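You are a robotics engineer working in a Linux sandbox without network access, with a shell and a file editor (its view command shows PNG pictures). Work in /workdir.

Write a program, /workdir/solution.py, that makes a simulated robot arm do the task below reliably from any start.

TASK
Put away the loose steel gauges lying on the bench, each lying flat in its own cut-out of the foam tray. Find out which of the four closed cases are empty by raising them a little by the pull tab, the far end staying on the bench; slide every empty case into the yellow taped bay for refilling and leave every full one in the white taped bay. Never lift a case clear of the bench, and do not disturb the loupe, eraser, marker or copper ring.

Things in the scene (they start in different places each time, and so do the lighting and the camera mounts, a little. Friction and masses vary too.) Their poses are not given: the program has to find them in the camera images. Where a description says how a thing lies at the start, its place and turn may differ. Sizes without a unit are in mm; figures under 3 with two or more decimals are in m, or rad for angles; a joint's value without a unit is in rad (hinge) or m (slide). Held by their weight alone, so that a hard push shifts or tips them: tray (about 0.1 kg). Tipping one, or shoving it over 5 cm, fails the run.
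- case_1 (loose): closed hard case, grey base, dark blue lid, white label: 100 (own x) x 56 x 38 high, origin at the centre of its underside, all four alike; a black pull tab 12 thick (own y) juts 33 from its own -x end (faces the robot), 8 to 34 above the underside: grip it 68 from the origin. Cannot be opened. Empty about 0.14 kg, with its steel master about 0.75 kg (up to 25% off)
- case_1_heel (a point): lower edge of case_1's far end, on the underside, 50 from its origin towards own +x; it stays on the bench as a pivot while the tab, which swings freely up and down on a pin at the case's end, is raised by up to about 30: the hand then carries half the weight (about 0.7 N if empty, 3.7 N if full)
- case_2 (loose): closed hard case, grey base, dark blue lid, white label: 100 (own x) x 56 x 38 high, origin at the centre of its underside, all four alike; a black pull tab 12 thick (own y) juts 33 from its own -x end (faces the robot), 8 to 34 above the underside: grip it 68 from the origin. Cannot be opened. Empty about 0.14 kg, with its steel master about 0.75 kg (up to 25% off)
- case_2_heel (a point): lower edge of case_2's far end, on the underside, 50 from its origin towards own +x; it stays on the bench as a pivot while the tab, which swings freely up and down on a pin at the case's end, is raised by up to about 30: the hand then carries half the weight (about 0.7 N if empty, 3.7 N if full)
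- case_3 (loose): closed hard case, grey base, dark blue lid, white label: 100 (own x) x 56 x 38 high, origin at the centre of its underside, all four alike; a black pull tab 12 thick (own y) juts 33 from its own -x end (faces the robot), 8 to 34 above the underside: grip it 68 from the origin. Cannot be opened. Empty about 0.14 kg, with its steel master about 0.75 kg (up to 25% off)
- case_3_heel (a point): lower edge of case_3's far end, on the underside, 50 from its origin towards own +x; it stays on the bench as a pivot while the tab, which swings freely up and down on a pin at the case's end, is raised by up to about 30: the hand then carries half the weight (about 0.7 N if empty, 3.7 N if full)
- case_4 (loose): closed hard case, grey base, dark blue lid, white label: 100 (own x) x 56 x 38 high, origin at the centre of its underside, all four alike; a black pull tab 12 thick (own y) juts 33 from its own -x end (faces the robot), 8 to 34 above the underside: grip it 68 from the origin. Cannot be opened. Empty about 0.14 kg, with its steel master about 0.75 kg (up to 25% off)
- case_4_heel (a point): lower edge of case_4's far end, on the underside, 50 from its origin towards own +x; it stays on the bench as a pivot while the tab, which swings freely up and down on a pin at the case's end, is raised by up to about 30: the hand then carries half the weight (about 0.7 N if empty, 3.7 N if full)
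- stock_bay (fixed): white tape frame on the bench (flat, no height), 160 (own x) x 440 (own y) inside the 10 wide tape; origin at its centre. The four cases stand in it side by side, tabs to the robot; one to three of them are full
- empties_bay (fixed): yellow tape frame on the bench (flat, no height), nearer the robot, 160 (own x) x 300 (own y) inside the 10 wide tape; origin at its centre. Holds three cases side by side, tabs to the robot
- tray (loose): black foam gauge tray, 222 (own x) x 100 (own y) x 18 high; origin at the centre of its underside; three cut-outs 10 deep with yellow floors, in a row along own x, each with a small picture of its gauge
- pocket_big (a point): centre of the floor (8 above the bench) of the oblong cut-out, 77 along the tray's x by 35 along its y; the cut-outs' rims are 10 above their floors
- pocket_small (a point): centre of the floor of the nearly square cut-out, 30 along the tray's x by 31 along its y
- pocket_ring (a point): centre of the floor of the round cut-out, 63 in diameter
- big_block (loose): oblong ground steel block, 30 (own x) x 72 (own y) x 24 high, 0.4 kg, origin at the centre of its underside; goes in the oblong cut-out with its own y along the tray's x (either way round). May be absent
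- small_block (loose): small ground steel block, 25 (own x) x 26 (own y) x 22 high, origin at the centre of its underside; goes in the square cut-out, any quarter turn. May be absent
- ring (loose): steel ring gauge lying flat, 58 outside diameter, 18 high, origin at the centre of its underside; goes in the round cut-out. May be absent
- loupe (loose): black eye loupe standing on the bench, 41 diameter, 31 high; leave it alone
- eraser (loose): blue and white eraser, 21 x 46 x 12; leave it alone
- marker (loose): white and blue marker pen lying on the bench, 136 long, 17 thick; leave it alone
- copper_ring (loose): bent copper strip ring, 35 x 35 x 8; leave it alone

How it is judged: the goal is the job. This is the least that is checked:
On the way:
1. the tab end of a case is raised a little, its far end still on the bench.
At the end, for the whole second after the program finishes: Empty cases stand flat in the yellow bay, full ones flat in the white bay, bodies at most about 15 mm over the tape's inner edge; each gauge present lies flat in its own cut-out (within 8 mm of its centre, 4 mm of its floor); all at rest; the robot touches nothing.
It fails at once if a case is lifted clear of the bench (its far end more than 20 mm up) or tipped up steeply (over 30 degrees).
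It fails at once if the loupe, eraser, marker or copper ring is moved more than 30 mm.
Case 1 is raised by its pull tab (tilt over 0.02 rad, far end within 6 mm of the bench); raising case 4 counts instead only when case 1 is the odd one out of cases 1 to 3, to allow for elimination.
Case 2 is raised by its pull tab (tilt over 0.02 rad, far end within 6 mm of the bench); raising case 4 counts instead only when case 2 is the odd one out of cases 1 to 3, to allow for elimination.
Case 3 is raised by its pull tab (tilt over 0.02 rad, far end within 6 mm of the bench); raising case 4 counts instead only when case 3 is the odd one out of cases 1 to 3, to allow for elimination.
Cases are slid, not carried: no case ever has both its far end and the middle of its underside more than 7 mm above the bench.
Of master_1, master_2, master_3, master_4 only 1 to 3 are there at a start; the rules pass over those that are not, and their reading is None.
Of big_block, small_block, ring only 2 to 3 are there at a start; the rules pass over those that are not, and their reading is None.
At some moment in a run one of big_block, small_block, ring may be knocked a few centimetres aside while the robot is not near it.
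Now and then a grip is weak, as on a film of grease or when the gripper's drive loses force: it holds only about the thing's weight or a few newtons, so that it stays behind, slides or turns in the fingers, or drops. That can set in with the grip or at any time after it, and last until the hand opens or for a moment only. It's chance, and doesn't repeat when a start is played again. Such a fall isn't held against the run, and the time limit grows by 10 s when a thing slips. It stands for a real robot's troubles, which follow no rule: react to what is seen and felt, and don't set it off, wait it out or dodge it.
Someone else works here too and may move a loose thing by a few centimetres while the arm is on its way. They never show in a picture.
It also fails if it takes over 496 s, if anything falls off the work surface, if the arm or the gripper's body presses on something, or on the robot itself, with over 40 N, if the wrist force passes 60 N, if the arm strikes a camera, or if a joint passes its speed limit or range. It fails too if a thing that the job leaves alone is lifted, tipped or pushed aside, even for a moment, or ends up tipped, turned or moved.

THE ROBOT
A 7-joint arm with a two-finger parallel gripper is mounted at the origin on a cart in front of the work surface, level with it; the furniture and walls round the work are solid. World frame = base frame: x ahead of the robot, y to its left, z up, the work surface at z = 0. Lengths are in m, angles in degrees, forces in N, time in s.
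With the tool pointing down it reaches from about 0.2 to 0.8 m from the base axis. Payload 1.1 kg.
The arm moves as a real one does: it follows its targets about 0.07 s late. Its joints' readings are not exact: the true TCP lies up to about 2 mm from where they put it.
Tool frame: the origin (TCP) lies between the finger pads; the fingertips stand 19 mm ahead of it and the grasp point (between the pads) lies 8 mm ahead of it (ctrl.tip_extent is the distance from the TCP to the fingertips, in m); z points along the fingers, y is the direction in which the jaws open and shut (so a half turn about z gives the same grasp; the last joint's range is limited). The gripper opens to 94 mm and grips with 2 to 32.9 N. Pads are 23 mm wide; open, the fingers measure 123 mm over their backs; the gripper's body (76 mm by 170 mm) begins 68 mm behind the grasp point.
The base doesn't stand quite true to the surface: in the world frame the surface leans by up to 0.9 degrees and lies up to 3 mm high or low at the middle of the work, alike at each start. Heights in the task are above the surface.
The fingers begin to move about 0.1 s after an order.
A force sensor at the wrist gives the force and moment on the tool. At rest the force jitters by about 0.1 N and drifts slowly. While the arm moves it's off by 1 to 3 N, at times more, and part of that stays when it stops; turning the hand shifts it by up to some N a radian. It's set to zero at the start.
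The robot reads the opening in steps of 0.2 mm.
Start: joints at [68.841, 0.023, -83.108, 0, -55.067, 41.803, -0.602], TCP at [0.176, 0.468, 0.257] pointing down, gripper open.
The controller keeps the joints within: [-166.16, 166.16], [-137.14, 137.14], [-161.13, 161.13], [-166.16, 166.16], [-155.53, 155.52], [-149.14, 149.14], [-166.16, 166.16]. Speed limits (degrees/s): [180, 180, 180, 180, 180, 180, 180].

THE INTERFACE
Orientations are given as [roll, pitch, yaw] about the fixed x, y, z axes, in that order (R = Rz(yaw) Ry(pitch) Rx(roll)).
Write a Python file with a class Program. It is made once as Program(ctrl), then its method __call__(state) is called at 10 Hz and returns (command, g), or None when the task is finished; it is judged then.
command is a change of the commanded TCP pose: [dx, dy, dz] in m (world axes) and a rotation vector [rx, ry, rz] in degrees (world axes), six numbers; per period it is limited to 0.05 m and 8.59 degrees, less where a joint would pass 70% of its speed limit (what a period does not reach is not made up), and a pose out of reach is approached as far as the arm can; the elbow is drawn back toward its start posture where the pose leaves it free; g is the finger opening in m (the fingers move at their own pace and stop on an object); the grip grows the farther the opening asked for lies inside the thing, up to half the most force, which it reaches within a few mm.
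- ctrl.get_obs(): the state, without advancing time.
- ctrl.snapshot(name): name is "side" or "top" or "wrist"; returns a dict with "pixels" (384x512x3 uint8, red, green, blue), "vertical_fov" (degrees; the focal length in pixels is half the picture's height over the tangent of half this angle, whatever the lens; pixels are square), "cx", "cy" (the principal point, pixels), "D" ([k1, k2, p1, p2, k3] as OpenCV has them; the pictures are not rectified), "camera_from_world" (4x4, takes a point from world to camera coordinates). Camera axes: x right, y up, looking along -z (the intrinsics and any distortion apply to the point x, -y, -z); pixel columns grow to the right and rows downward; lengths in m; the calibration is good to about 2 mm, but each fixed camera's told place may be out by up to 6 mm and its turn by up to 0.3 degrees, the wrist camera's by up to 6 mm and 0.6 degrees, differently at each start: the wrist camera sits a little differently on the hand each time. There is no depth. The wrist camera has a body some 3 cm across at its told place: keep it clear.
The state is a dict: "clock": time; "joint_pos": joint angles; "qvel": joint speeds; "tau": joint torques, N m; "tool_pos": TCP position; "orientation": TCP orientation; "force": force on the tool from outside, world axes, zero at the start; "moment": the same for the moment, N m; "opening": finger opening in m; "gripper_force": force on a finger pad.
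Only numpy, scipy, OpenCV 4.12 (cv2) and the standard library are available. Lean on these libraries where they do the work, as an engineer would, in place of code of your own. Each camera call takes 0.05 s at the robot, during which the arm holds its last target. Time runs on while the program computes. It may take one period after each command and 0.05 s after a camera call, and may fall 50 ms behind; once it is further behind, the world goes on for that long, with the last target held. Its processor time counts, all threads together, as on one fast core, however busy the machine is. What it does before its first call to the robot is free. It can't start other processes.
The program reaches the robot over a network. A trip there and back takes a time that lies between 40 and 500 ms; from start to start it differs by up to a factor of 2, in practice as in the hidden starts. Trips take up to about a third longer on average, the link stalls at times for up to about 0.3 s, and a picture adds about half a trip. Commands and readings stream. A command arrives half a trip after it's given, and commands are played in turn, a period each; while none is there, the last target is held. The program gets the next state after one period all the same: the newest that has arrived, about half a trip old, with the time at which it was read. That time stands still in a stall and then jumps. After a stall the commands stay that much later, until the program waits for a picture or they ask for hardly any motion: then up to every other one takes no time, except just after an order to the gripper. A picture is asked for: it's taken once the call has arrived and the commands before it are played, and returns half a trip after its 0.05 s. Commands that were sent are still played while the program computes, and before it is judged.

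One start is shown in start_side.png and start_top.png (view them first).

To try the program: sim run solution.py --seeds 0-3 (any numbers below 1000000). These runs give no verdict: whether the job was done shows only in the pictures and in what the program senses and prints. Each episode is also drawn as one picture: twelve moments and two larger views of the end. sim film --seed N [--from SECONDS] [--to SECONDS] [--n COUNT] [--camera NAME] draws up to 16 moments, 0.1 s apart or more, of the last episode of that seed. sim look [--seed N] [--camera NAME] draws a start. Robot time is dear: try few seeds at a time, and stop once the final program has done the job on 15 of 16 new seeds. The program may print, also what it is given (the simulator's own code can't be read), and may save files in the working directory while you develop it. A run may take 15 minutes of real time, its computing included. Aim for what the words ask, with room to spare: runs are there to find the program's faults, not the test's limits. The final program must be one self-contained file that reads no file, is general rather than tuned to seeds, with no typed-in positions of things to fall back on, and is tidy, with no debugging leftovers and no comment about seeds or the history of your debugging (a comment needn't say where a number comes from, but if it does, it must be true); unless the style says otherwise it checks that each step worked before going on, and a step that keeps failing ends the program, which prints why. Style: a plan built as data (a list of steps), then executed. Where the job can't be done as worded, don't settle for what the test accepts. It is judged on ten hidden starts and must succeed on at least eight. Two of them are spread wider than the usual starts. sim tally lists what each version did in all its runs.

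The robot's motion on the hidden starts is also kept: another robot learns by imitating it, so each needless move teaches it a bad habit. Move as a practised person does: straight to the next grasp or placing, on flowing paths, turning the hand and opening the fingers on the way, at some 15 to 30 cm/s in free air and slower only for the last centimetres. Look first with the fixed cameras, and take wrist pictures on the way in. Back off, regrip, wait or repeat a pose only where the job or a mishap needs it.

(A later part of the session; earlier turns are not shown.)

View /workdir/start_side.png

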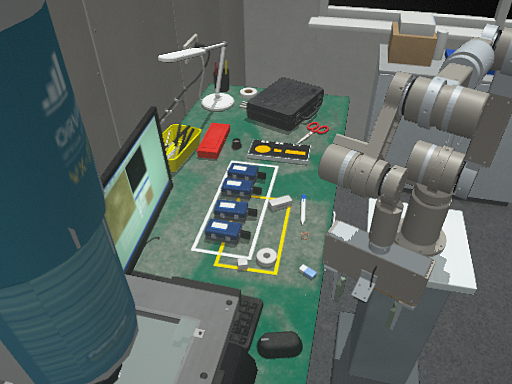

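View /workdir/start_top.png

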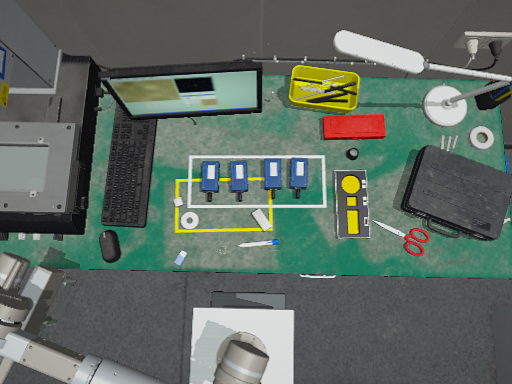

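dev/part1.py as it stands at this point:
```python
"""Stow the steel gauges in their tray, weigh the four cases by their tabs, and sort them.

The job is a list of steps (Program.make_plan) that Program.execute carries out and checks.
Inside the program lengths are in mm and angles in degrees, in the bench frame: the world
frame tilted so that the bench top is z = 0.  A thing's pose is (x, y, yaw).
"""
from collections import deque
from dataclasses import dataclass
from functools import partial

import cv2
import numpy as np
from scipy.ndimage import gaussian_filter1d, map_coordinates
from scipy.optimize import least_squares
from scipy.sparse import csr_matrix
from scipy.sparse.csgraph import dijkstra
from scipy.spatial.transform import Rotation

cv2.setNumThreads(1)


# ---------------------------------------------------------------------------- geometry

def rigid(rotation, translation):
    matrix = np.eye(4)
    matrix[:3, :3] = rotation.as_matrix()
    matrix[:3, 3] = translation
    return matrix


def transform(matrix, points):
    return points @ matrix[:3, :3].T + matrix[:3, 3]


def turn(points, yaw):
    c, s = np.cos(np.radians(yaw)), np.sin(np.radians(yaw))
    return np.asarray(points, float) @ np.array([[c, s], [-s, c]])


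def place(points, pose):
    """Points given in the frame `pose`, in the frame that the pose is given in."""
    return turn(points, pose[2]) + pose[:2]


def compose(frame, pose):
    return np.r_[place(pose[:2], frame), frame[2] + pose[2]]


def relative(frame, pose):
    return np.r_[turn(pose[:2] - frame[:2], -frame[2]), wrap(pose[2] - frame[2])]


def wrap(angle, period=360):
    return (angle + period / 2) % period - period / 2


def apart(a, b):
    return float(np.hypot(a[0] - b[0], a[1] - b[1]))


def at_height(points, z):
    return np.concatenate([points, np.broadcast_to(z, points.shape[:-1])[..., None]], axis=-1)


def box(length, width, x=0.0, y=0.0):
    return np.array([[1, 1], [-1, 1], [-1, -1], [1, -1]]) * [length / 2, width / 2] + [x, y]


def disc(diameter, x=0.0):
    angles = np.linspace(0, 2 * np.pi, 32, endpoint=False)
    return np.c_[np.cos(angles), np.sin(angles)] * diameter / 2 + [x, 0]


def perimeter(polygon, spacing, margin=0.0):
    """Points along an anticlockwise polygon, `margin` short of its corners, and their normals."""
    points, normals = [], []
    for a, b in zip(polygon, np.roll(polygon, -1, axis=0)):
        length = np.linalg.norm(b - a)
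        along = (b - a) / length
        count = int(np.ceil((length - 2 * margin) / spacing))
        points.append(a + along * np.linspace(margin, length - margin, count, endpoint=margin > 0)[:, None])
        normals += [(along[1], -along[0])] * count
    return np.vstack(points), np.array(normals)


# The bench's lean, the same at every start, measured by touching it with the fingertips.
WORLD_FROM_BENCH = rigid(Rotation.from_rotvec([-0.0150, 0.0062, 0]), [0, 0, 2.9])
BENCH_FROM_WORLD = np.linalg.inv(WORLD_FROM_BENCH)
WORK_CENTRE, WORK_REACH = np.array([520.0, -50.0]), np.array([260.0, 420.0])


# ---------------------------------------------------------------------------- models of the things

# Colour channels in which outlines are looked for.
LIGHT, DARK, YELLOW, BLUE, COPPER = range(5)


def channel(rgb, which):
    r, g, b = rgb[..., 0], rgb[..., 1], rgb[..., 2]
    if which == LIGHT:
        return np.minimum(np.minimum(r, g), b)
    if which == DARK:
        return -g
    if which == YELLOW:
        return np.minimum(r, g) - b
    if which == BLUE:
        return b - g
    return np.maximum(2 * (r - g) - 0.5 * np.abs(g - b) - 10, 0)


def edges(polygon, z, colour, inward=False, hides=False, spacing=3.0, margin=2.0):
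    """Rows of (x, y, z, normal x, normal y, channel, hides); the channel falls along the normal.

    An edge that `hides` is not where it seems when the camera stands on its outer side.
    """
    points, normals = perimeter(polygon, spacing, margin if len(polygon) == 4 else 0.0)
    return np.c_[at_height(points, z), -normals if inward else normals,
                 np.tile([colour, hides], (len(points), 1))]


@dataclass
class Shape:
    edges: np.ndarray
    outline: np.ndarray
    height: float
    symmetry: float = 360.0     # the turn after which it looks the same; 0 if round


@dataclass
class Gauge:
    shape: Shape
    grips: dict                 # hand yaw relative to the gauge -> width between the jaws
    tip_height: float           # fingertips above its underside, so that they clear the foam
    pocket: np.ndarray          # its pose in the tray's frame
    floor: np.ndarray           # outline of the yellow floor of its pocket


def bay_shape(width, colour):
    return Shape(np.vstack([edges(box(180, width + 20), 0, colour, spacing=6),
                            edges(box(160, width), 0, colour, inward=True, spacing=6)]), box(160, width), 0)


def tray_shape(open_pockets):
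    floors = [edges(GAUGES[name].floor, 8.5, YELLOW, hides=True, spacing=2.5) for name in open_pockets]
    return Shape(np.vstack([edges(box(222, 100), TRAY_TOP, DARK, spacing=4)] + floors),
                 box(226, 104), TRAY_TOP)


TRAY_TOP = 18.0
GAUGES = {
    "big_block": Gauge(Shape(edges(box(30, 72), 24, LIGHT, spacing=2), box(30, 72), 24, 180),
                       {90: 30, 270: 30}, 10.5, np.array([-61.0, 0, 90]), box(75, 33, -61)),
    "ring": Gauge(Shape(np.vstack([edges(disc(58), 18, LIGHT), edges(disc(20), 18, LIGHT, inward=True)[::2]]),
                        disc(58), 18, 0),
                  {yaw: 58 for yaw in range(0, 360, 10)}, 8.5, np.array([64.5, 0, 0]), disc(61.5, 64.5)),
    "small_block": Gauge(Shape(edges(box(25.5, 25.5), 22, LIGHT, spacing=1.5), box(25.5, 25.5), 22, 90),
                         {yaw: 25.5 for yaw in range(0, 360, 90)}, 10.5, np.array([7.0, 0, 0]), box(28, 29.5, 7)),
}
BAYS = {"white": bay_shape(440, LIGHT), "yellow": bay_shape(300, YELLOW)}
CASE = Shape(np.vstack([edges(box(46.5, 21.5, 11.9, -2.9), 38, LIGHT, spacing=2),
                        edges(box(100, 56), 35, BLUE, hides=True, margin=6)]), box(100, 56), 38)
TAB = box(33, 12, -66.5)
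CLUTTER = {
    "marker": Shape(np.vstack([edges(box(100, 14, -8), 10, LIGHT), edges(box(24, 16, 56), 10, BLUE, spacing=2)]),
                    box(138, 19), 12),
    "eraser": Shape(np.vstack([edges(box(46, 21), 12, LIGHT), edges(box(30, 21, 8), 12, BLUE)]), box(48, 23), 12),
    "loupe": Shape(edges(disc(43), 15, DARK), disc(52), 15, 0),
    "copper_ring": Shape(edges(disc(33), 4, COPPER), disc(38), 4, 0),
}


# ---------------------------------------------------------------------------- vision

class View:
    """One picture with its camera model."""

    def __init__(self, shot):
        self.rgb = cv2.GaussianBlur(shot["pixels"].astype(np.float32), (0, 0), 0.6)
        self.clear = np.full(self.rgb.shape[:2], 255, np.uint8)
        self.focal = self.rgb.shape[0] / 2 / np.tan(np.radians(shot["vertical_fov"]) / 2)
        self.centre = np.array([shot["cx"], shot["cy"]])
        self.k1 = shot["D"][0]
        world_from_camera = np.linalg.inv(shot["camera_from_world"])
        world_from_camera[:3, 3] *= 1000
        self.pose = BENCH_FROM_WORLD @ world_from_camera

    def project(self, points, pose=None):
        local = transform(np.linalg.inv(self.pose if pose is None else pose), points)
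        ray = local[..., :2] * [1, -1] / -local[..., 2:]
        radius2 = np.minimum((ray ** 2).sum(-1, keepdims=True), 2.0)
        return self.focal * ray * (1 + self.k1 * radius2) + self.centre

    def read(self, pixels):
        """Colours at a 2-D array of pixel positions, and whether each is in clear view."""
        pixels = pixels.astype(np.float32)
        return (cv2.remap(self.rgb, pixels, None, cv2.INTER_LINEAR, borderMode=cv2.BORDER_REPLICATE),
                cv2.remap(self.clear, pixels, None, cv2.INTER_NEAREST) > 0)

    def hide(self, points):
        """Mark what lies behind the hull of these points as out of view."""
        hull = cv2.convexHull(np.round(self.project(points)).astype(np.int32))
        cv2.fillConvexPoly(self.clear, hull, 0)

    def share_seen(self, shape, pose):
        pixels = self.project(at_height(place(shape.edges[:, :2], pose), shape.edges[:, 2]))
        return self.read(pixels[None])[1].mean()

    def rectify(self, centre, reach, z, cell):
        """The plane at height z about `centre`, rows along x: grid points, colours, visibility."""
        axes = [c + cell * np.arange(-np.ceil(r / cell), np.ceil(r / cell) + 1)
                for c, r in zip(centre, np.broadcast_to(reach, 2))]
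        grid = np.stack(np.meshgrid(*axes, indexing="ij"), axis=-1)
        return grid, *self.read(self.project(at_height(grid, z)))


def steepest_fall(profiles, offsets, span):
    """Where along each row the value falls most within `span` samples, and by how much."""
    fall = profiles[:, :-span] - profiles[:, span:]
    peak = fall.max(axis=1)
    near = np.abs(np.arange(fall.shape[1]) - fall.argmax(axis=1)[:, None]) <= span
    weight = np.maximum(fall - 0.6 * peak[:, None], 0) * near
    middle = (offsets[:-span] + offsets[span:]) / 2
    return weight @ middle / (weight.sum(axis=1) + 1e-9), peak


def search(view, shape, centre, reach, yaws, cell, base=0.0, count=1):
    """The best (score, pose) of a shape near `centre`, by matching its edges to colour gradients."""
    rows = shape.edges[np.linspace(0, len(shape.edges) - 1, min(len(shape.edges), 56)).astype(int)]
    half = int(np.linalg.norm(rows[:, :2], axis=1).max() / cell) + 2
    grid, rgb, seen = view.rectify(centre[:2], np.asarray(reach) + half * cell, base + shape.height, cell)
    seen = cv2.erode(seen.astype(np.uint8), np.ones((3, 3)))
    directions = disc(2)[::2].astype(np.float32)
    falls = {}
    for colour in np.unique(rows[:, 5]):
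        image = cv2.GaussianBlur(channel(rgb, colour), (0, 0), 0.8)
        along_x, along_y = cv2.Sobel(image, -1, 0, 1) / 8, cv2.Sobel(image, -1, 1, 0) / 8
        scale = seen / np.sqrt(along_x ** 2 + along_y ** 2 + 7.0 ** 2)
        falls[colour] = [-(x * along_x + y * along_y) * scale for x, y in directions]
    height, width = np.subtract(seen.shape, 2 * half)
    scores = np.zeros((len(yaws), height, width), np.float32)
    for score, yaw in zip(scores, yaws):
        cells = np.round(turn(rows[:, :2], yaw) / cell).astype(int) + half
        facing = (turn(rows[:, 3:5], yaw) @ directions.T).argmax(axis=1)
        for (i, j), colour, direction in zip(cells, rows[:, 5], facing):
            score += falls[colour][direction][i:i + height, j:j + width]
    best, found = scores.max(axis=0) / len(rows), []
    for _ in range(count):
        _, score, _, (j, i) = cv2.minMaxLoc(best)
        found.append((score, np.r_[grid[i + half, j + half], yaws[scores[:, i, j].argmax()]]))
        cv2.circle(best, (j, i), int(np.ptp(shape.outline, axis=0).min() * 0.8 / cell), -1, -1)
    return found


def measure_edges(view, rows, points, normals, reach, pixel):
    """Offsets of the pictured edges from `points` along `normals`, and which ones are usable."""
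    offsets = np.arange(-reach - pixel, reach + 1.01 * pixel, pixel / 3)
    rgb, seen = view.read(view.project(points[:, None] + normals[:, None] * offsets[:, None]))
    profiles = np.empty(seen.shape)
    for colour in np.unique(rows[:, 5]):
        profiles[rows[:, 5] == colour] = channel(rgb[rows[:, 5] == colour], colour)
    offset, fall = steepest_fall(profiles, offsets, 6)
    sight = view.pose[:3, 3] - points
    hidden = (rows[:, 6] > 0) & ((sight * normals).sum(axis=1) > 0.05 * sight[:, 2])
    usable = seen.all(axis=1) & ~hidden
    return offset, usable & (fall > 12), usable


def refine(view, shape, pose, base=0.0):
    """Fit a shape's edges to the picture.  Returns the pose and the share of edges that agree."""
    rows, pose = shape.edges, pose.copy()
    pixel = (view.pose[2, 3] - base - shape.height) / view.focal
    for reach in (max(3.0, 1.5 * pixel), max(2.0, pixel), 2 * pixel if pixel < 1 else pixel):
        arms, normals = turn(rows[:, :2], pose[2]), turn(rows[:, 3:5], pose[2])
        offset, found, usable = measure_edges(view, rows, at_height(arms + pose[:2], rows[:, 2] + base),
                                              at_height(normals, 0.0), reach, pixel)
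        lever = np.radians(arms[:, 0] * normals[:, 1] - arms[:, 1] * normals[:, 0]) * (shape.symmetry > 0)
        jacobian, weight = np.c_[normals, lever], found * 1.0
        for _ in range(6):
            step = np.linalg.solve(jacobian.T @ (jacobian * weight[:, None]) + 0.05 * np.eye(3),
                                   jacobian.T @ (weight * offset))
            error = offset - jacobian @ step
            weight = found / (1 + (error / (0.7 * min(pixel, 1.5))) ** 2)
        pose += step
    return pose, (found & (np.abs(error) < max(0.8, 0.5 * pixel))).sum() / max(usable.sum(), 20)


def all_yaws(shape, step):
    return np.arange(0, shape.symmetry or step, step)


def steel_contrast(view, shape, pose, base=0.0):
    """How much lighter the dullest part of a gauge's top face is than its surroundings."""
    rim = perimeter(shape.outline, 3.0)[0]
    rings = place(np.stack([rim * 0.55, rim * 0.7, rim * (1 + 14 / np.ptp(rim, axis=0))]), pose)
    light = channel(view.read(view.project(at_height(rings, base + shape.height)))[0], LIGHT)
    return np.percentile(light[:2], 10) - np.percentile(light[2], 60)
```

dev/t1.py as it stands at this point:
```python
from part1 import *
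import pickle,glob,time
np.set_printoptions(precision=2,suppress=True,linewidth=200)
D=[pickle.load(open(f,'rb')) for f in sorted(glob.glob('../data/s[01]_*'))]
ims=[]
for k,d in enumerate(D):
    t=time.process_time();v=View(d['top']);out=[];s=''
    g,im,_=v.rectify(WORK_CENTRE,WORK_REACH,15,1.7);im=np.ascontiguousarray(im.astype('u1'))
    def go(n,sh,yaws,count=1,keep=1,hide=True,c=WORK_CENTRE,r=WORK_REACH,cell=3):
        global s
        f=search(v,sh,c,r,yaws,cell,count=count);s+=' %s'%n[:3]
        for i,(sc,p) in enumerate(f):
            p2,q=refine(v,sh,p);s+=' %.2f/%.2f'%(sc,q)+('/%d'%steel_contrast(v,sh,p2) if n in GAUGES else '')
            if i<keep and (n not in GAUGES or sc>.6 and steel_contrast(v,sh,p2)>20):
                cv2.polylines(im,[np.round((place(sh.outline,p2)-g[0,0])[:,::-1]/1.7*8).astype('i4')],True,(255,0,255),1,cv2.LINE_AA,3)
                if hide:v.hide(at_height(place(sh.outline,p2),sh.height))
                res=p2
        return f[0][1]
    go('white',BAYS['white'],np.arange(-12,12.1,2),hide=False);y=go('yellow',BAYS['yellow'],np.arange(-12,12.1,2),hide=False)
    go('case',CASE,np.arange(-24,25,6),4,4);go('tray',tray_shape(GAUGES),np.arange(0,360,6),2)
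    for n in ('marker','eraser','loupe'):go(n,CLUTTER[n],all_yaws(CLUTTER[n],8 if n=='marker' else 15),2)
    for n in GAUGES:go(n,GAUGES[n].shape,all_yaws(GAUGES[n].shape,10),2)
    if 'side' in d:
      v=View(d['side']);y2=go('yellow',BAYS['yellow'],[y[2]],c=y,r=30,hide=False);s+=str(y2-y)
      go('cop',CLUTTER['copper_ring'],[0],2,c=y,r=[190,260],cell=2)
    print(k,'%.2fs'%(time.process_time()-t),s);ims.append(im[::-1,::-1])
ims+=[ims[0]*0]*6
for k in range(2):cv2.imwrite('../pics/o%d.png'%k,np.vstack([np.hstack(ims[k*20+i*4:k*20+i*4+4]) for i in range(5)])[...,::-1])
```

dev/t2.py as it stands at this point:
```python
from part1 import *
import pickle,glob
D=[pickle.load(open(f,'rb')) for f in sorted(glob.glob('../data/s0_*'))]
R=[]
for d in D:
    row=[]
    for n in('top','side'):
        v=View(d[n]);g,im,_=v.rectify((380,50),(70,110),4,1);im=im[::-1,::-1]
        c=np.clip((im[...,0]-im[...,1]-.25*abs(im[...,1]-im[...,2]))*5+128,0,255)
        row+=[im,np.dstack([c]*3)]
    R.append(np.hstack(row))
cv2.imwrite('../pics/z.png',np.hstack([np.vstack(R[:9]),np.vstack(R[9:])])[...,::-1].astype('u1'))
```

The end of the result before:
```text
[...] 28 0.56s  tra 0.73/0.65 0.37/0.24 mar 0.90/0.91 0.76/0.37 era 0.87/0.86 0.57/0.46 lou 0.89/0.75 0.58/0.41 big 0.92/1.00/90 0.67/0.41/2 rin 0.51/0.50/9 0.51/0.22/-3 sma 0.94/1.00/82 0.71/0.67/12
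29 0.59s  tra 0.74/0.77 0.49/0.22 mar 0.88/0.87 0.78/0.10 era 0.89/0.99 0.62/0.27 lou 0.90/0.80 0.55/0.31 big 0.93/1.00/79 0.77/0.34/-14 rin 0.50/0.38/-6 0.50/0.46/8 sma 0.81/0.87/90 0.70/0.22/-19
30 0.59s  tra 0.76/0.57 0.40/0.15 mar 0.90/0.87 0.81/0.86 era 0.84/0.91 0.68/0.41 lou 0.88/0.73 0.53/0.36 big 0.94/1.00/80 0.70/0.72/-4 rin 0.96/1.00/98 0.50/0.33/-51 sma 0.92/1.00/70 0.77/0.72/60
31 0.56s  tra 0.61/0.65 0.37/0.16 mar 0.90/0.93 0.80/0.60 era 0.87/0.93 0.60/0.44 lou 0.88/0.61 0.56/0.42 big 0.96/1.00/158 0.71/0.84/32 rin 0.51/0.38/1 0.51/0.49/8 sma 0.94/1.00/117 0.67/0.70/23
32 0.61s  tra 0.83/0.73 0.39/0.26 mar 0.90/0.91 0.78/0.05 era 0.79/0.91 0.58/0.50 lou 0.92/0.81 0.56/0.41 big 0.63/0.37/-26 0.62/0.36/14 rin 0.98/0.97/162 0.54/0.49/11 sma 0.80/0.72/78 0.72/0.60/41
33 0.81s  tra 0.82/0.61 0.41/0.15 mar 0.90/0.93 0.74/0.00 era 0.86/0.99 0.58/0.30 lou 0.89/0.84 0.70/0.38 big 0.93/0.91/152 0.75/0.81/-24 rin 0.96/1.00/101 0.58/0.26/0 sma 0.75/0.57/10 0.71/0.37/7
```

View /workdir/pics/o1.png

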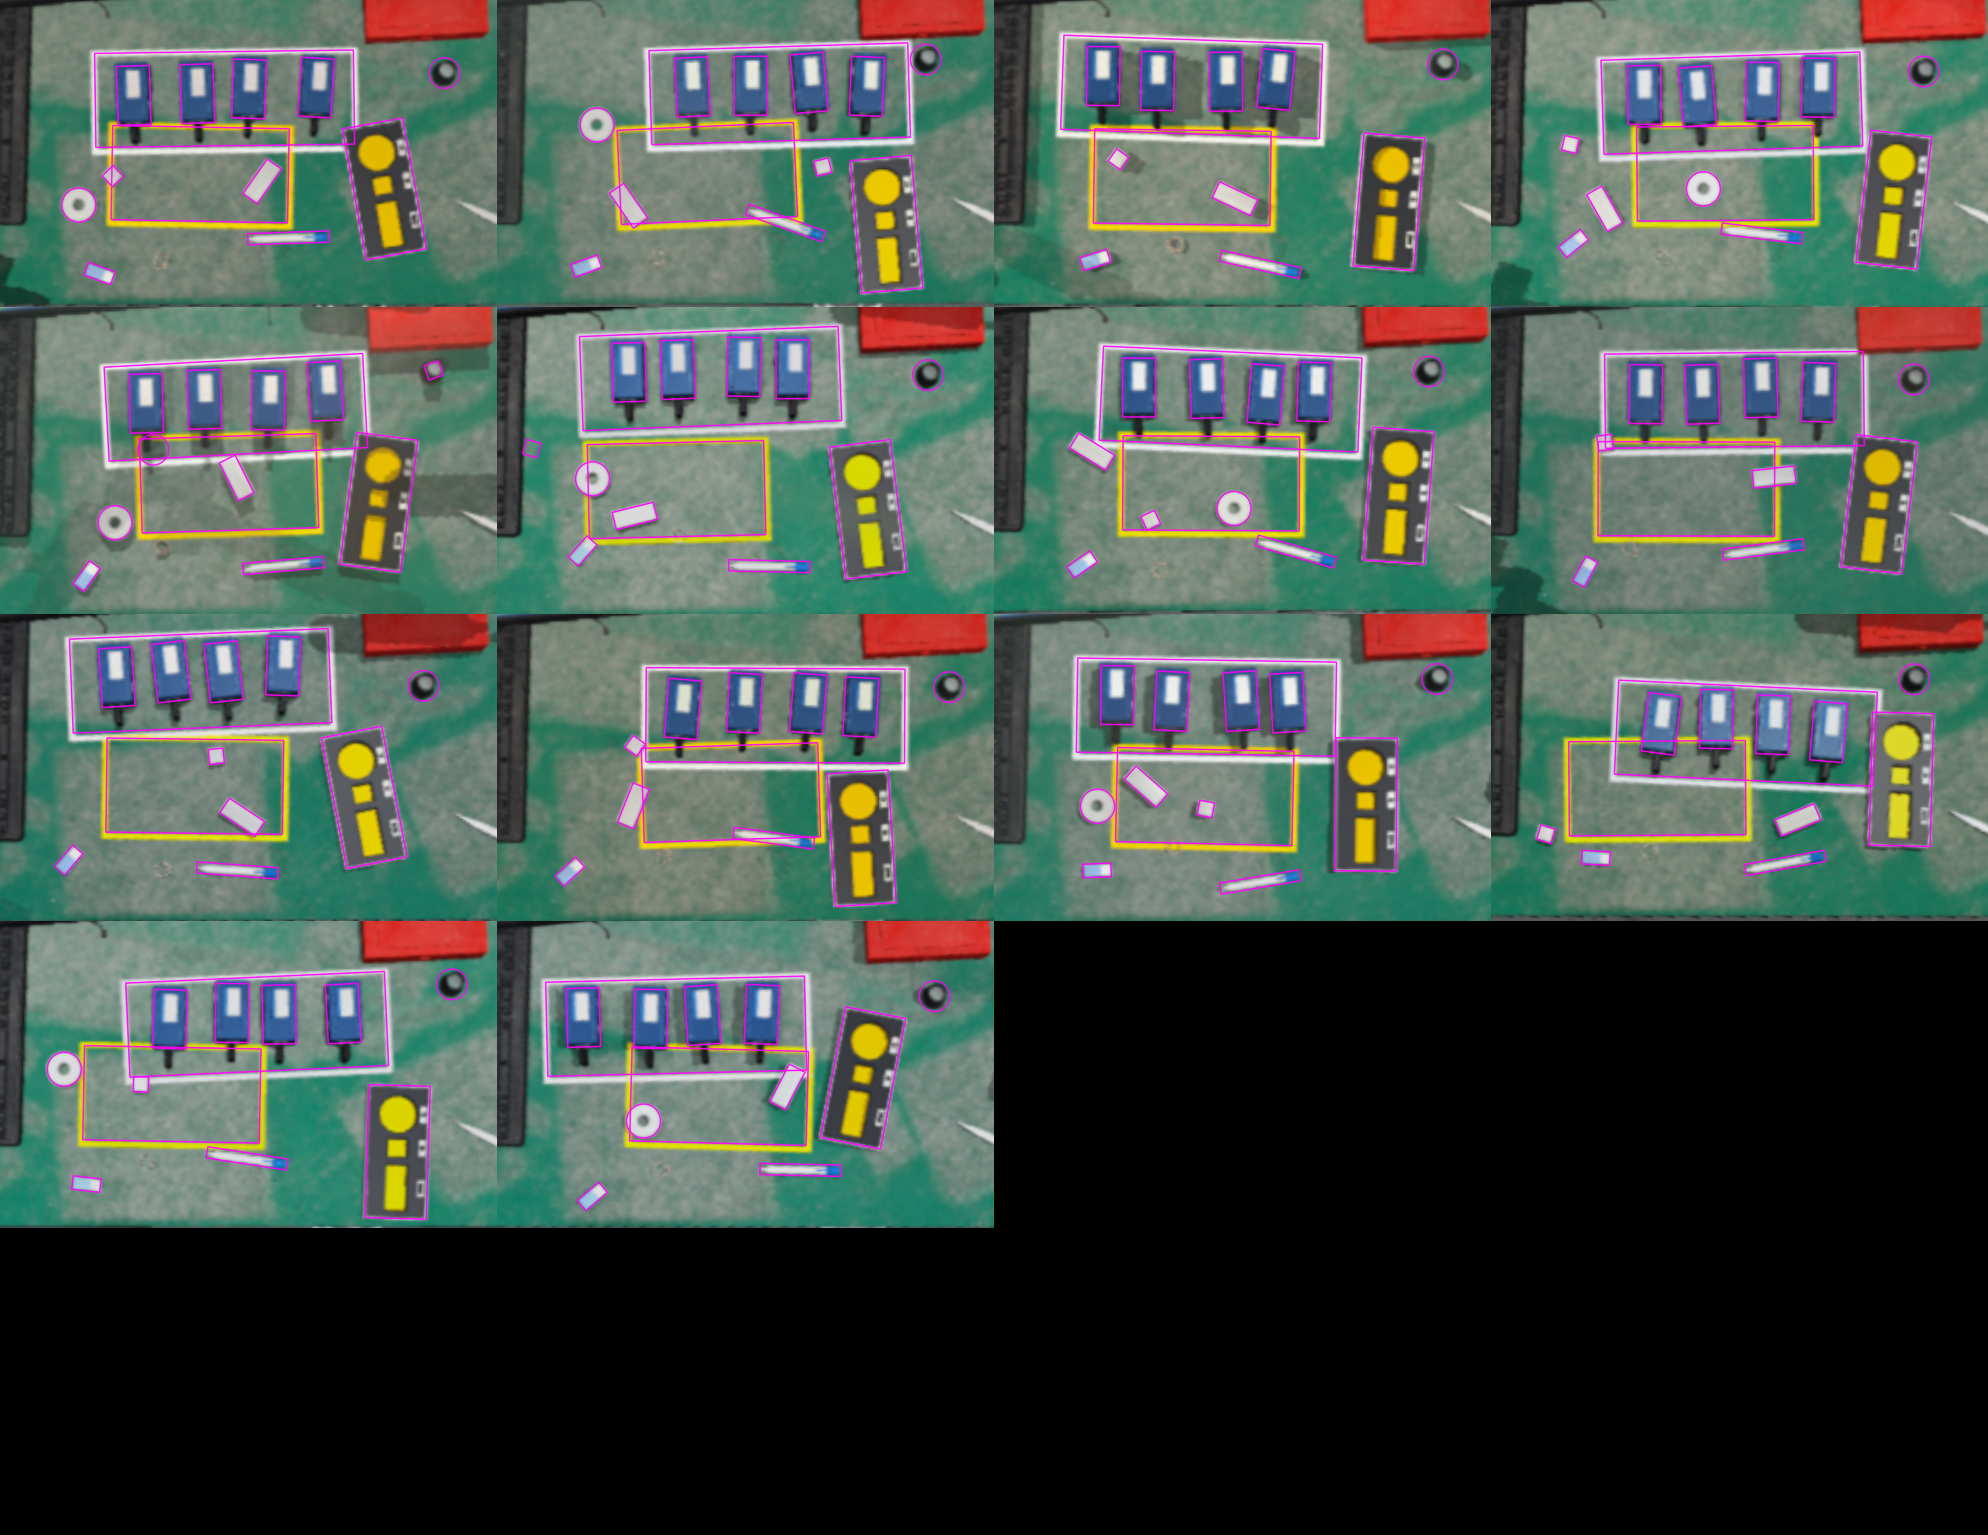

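```bash
cd /workdir/dev; python3 - <<'E'
s=open('part1.py').read()
s=s.replace('''Shape(edges(disc(43), 15, DARK), disc(52), 15, 0),''','''Shape(np.vstack([edges(disc(43), 15, DARK), edges(disc(23), 15, DARK, inward=True)[::3]]),
                   disc(52), 15, 0),''')
open('part1.py','w').write(s)
E
cat > part2.py <<'E'
from part1 import *
# ---------------------------------------------------------------------------- planning on the bench

GRIP_REACH = 68.0       # from a case's origin to the grip on its tab
TAB_OPENING = 30.0
PARKING_PITCH = 72.0


def finger_outline(opening):
    """Both fingers and the space between them, the jaws opening along y."""
    return box(24, opening + 29)


def case_outlines(pose):
    return [place(box(104, 59), pose), place(TAB, pose)]


def inset(bay, poses):
    """How far a case's body stands inside a bay's tape, for poses (..., 3) in the bay's frame."""
    cos, sin = np.abs(np.cos(np.radians(poses[..., 2]))), np.abs(np.sin(np.radians(poses[..., 2])))
    half_x, half_y = bay.outline[0]
    return np.minimum(half_x - np.abs(poses[..., 0]) - 50 * cos - 28 * sin,
                      half_y - np.abs(poses[..., 1]) - 50 * sin - 28 * cos)


class Clearance:
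    """Signed distance to a set of polygons, on a grid about `centre`."""
    CELL = 1.25

    def __init__(self, polygons, centre, reach):
        cells = np.ceil(np.broadcast_to(reach, 2) / self.CELL).astype(int)
        self.origin = centre[:2] - cells * self.CELL
        free = np.ones(2 * cells + 1, np.uint8)
        for polygon in polygons:
            cv2.fillPoly(free, [np.round((polygon - self.origin)[:, ::-1] / self.CELL).astype(np.int32)], 0)
        self.map = self.CELL * (np.minimum(cv2.distanceTransform(free, cv2.DIST_L2, 5), 100)
                                - cv2.distanceTransform(1 - free, cv2.DIST_L2, 5))

    def of(self, points, poses):
        """The least distance of `points` at each of the poses."""
        cells = (np.array([place(points, pose) for pose in poses]) - self.origin) / self.CELL
        return map_coordinates(self.map, np.moveaxis(cells, -1, 0), order=1, mode="nearest").min(axis=1)

    def of_lattice(self, points, lattice, stride):
        """The same for a lattice [yaw, x, y] of poses whose places are `stride` cells apart."""
        result = np.full(lattice.shape[:3], np.inf, np.float32)
        for layer, corner in zip(result, lattice[:, 0, 0]):
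            for i, j in np.round((place(points, corner) - self.origin) / self.CELL).astype(int):
                np.minimum(layer, self.map[i::stride, j::stride][:layer.shape[0], :layer.shape[1]], out=layer)
        return result


def cheapest_paths(free, toll, start, spacing):
    """Dijkstra over the free cells of a 3-D lattice.  Returns costs, predecessors, cell numbers."""
    number = np.full(np.add(free.shape, 2), -1)
    inner = number[1:-1, 1:-1, 1:-1]
    inner[free] = np.arange(free.sum())
    toll, sources, targets, costs = toll[free], [], [], []
    for move in list(np.ndindex(3, 3, 3))[14:]:
        neighbour = number[tuple(slice(m, m + n) for m, n in zip(move, free.shape))][free]
        a = np.flatnonzero(neighbour >= 0)
        sources.append(a)
        targets.append(neighbour[a])
        costs.append(np.linalg.norm((np.array(move) - 1) * spacing) * (toll[a] + toll[neighbour[a]]) / 2)
    graph = csr_matrix((np.concatenate(costs), (np.concatenate(sources), np.concatenate(targets))),
                       shape=(len(toll),) * 2)
    return dijkstra(graph, directed=False, indices=inner[start], return_predecessors=True)


def plan_slide(start, bay, obstacles, waiting=(), side=0, spare=0):
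    """A smooth path of poses that takes a held case into a bay, or None.  All in the bay's frame.

    The tabs of the `waiting` cases stay free, and room for `spare` more cases is left on the
    bay's `side` (+1 or -1, along y).
    """
    step = np.array([10.0, 5.0, 5.0])
    first = np.array([start[2], start[0], start[1]])
    low = np.minimum([-90, -90, -bay.outline[0, 1] + 15], first - [0, 20, 40])
    high = np.maximum([90, 60, bay.outline[0, 1] - 15], first + [0, 20, 40])
    before, after = ((first - low) // step).astype(int), ((high - first) // step).astype(int)
    axes = [f + s * np.arange(-b, a + 1) for f, s, b, a in zip(first, step, before, after)]
    lattice = np.stack(np.meshgrid(*axes, indexing="ij"), axis=-1)[..., [1, 2, 0]]

    def footprint(opening):
        fingers = finger_outline(opening) - [GRIP_REACH, 0]
        return np.vstack([perimeter(polygon, 8.0)[0] for polygon in (box(102, 58), fingers)] + [TAB[1:3]])

    extent = ((low + high)[1:] / 2, (high - low)[1:] / 2 + 100)
    clearance, held = Clearance(obstacles, *extent), footprint(12)
    room = clearance.of_lattice(held, lattice, 4)
    least = min(4.0, room[tuple(before)])
    free = room >= least
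    cost, previous = cheapest_paths(free, 1 + (np.maximum(16 - room, 0) / 5) ** 2, tuple(before), [12, 5, 5])

    poses, depth = lattice[free], inset(bay, lattice[free])
    release_room = clearance.of_lattice(footprint(TAB_OPENING), lattice, 4)[free]
    cost = cost + 2.5 * np.abs(poses[:, 2]) + 8 * np.maximum(14 - release_room, 0)
    cost += 2 * np.maximum(22 - depth, 0) + 8 * np.maximum(10 - depth, 0) + 60 * np.maximum(3 - depth, 0)
    cost[(depth < -5) | (release_room < 2)] = np.inf
    if waiting:
        tabs = [place(finger_outline(TAB_OPENING + 16) * [1.6, 1] - [GRIP_REACH, 0], pose) for pose in waiting]
        cost += 40 * np.maximum(5 - Clearance(tabs, *extent).of_lattice(held, lattice, 4)[free], 0)
    reach = side * poses[:, 1] + 28 + 60 * np.abs(np.sin(np.radians(poses[:, 2])))
    cost += 8 * np.maximum(reach + spare * PARKING_PITCH + 8 - bay.outline[0, 1], 0) * (spare > 0)
    if not np.isfinite(cost.min()):
        return None
    chain = [cost.argmin()]
    while previous[chain[-1]] >= 0:
        chain.append(previous[chain[-1]])
    path = np.array([np.interp(np.arange(0, len(chain) - 0.9, 0.5), np.arange(len(chain)), column)
                     for column in poses[chain[::-1]].T]).T
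    return smooth_path(path, lambda candidate: clearance.of(held, candidate).min())


def smooth_path(path, least_room):
    """The smoothest version of a path, with the same ends, that keeps about its clearance."""
    needed = min(least_room(path) - 1.0, 11.0)
    line = np.linspace(path[0], path[-1], len(path))
    padded = np.pad(path - line, ((200, 200), (0, 0)), mode="reflect", reflect_type="odd")
    for sigma in (40, 20, 12, 8, 5, 3, 2):
        candidate = line + gaussian_filter1d(padded, sigma, axis=0)[200:-200]
        if least_room(candidate) >= needed:
            return candidate
    return path
E
cat > lay.py <<'E'
from part1 import *
import pickle,glob
L=[]
rng=np.random.default_rng(0)
for f in sorted(glob.glob('../data/s[01]_*')):
    d=pickle.load(open(f,'rb'));v=View(d['top']);l={}
    def go(sh,yaws,n=1,hide=True):
        r=[refine(v,sh,p)[0] for _,p in search(v,sh,WORK_CENTRE,WORK_REACH,yaws,3,count=n)]
        for p in r:
            if hide:v.hide(at_height(place(sh.outline,p),sh.height))
        return r
    y=go(BAYS['yellow'],np.arange(-12,12.1,2),hide=False)[0]
    l['cases']=sorted([relative(y,p) for p in go(CASE,np.arange(-24,25,6),4)],key=lambda p:p[1])
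    l['obs']=[place(box(226,104),relative(y,go(tray_shape(GAUGES),np.arange(0,360,6))[0]))]
    for n in('marker','eraser','loupe'):l['obs'].append(place(CLUTTER[n].outline,relative(y,go(CLUTTER[n],all_yaws(CLUTTER[n],8))[0])))
    c=np.array([rng.uniform(335,405),rng.uniform(60,115),0])
    if 'side' in d:c=search(View(d['side']),CLUTTER['copper_ring'],y,[190,260],[0],2)[0][1]
    l['obs'].append(place(disc(38),relative(y,c)));L.append(l)
pickle.dump(L,open('../data/lay.pkl','wb'))
E
cat > mc.py <<'E'
from part2 import *
import pickle,time,sys
from multiprocessing import Pool
L=pickle.load(open('../data/lay.pkl','rb'))
def job(k):
    l=L[k%len(L)];C=[c.copy() for c in l['cases']];rng=np.random.default_rng(k)
    if k>=len(L):
        sh=np.r_[rng.uniform(-15,15),rng.uniform(-35,35),0];C=[c+sh for c in C]
    side=1 if C[0][1]+C[3][1]>0 else -1
    if FLIP:side=-side
    order=[0,1,2,3][::side];res=[]
    def rec(i,poses,code,paths):
        if i==4:res.append((k,code,True,poses,paths));return
        ne=code.count('E');c=order[i]
        if not(i==3 and ne==0):rec(i+1,poses,code+'F',paths)
        if ne<3:
            obs=l['obs']+[o for j in range(4) if j!=c for o in case_outlines(poses[j])]
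            t=time.process_time()
            p=plan_slide(poses[c],BAYS['yellow'],obs,[poses[j] for j in order[i+1:]],side,min(3-i,2-ne));T.append(time.process_time()-t)
            if p is None:res.append((k,code+'E',False,poses,paths));return
            q=list(poses);q[c]=p[-1];rec(i+1,q,code+'E',paths+[p])
    T=[];rec(0,C,'',[]);return res,np.mean(T),np.max(T)
FLIP=len(sys.argv)>1
def draw(r):
    k,code,ok,poses,paths=r;im=np.full((330,500,3),255,'u1');f=lambda P:np.round(np.c_[250-P[:,1]*.75,200-P[:,0]*.75]).astype('i4')
    cv2.polylines(im,[f(box(160,300))],True,(0,200,255),2)
    for p in paths:
        for q in p[::5]:cv2.polylines(im,[f(o) for o in case_outlines(q)],True,(200,200,200))
    for o in L[k%len(L)]['obs']:cv2.fillPoly(im,[f(o)],(0,0,200))
    for q in poses:cv2.polylines(im,[f(o) for o in case_outlines(q)],True,(200,0,0),2)
    cv2.putText(im,'%d %s %s'%(k,code,ok),(5,20),0,.6,(0,0,0));return im
if __name__=='__main__':
    O=Pool(4).map(job,range(len(L)*2));R=[r for o in O for r in o[0]]
    print('time',np.mean([o[1] for o in O]),max(o[2] for o in O),'n',len(R),'fail',[(r[0],r[1]) for r in R if not r[2]])
    G=[r for r in R if r[2]];dep=np.array([min(inset(BAYS['yellow'],p[-1]) for p in r[4]) for r in G]);yw=np.array([max(abs(p[-1,2]) for p in r[4]) for r in G])
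    print('depth',np.percentile(dep,[0,1,5,20,50]),'yaw',np.percentile(yw,[50,80,90,95,99]))
    S=[r for r in R if not r[2]][:8];S+=[G[i] for i in np.argsort(dep)[:16:4]]+[G[i] for i in np.argsort(-yw)[:32:8]];S+=[G[i] for i in np.random.default_rng(0).integers(len(G),size=20-len(S))]
    I=[draw(r) for r in S];cv2.imwrite('../pics/z.png',np.vstack([np.hstack(I[i*4:i*4+4]) for i in range(5)]))
E
export OMP_NUM_THREADS=1 OPENBLAS_NUM_THREADS=1; python3 lay.py; python3 mc.py flip; python3 mc.py
```

View /workdir/pics/z.png

```text
time 0.058465807201710275 0.17157352999999986 n 856 fail [(0, 'EE'), (2, 'EEE'), (3, 'EE'), (5, 'EE'), (6, 'EE'), (8, 'EE'), (11, 'EE'), (12, 'FEE'), (12, 'EFE'), (12, 'EE'), (13, 'EE'), (14, 'EE'), (16, 'FEE'), (16, 'EFE'), (16, 'EE'), (17, 'EE'), (18, 'EE'), (19, 'EEE'), (20, 'EE'), (21, 'EE'), (27, 'EE'), (29, 'E'), (31, 'FEE'), (31, 'EFE'), (31, 'EE'), (32, 'FEE'), (32, 'EFE'), (32, 'EE'), (33, 'EE'), (34, 'EE'), (37, 'EE'), (39, 'EE'), (40, 'EE'), (41, 'EFE'), (41, 'EEE'), (42, 'EE'), (45, 'EE'), (46, 'FEE'), (46, 'EFE'), (46, 'EE'), (47, 'EE'), (48, 'EE'), (50, 'EE'), (51, 'EE'), (52, 'EE'), (53, 'EEE'), (54, 'EE'), (55, 'EE'), (60, 'EE'), (61, 'EE'), (63, 'EE'), (65, 'EFE'), (65, 'EE'), (66, 'FEE'), (66, 'EFE'), (66, 'EE'), (67, 'EE')]
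depth [-4.59905253 -1.25374151  4.00529673  8.62787438 19.57353071] yaw [ 3.04338127  5.78743959 22.61589674 76.09170281 88.48657551]
time 0.058167024498949615 0.14092843200000083 n 952 fail [(1, 'FFEE'), (1, 'EFEE'), (7, 'EEFE'), (16, 'FFEE'), (16, 'EFEE'), (29, 'FFFE'), (29, 'FEFE'), (29, 'EFFE'), (29, 'EEFE'), (34, 'FFEE'), (34, 'FEEE'), (34, 'EFEE'), (35, 'FFEE'), (35, 'EFEE'), (41, 'EEFE'), (50, 'FFEE'), (50, 'EFEE'), (65, 'FFEE'), (65, 'EFEE')]
depth [-3.96809765  1.83812205  3.59436515  6.94729565 16.56521913] yaw [ 3.14694842  5.27393707  6.48205216  9.48093423 51.82436875]
```

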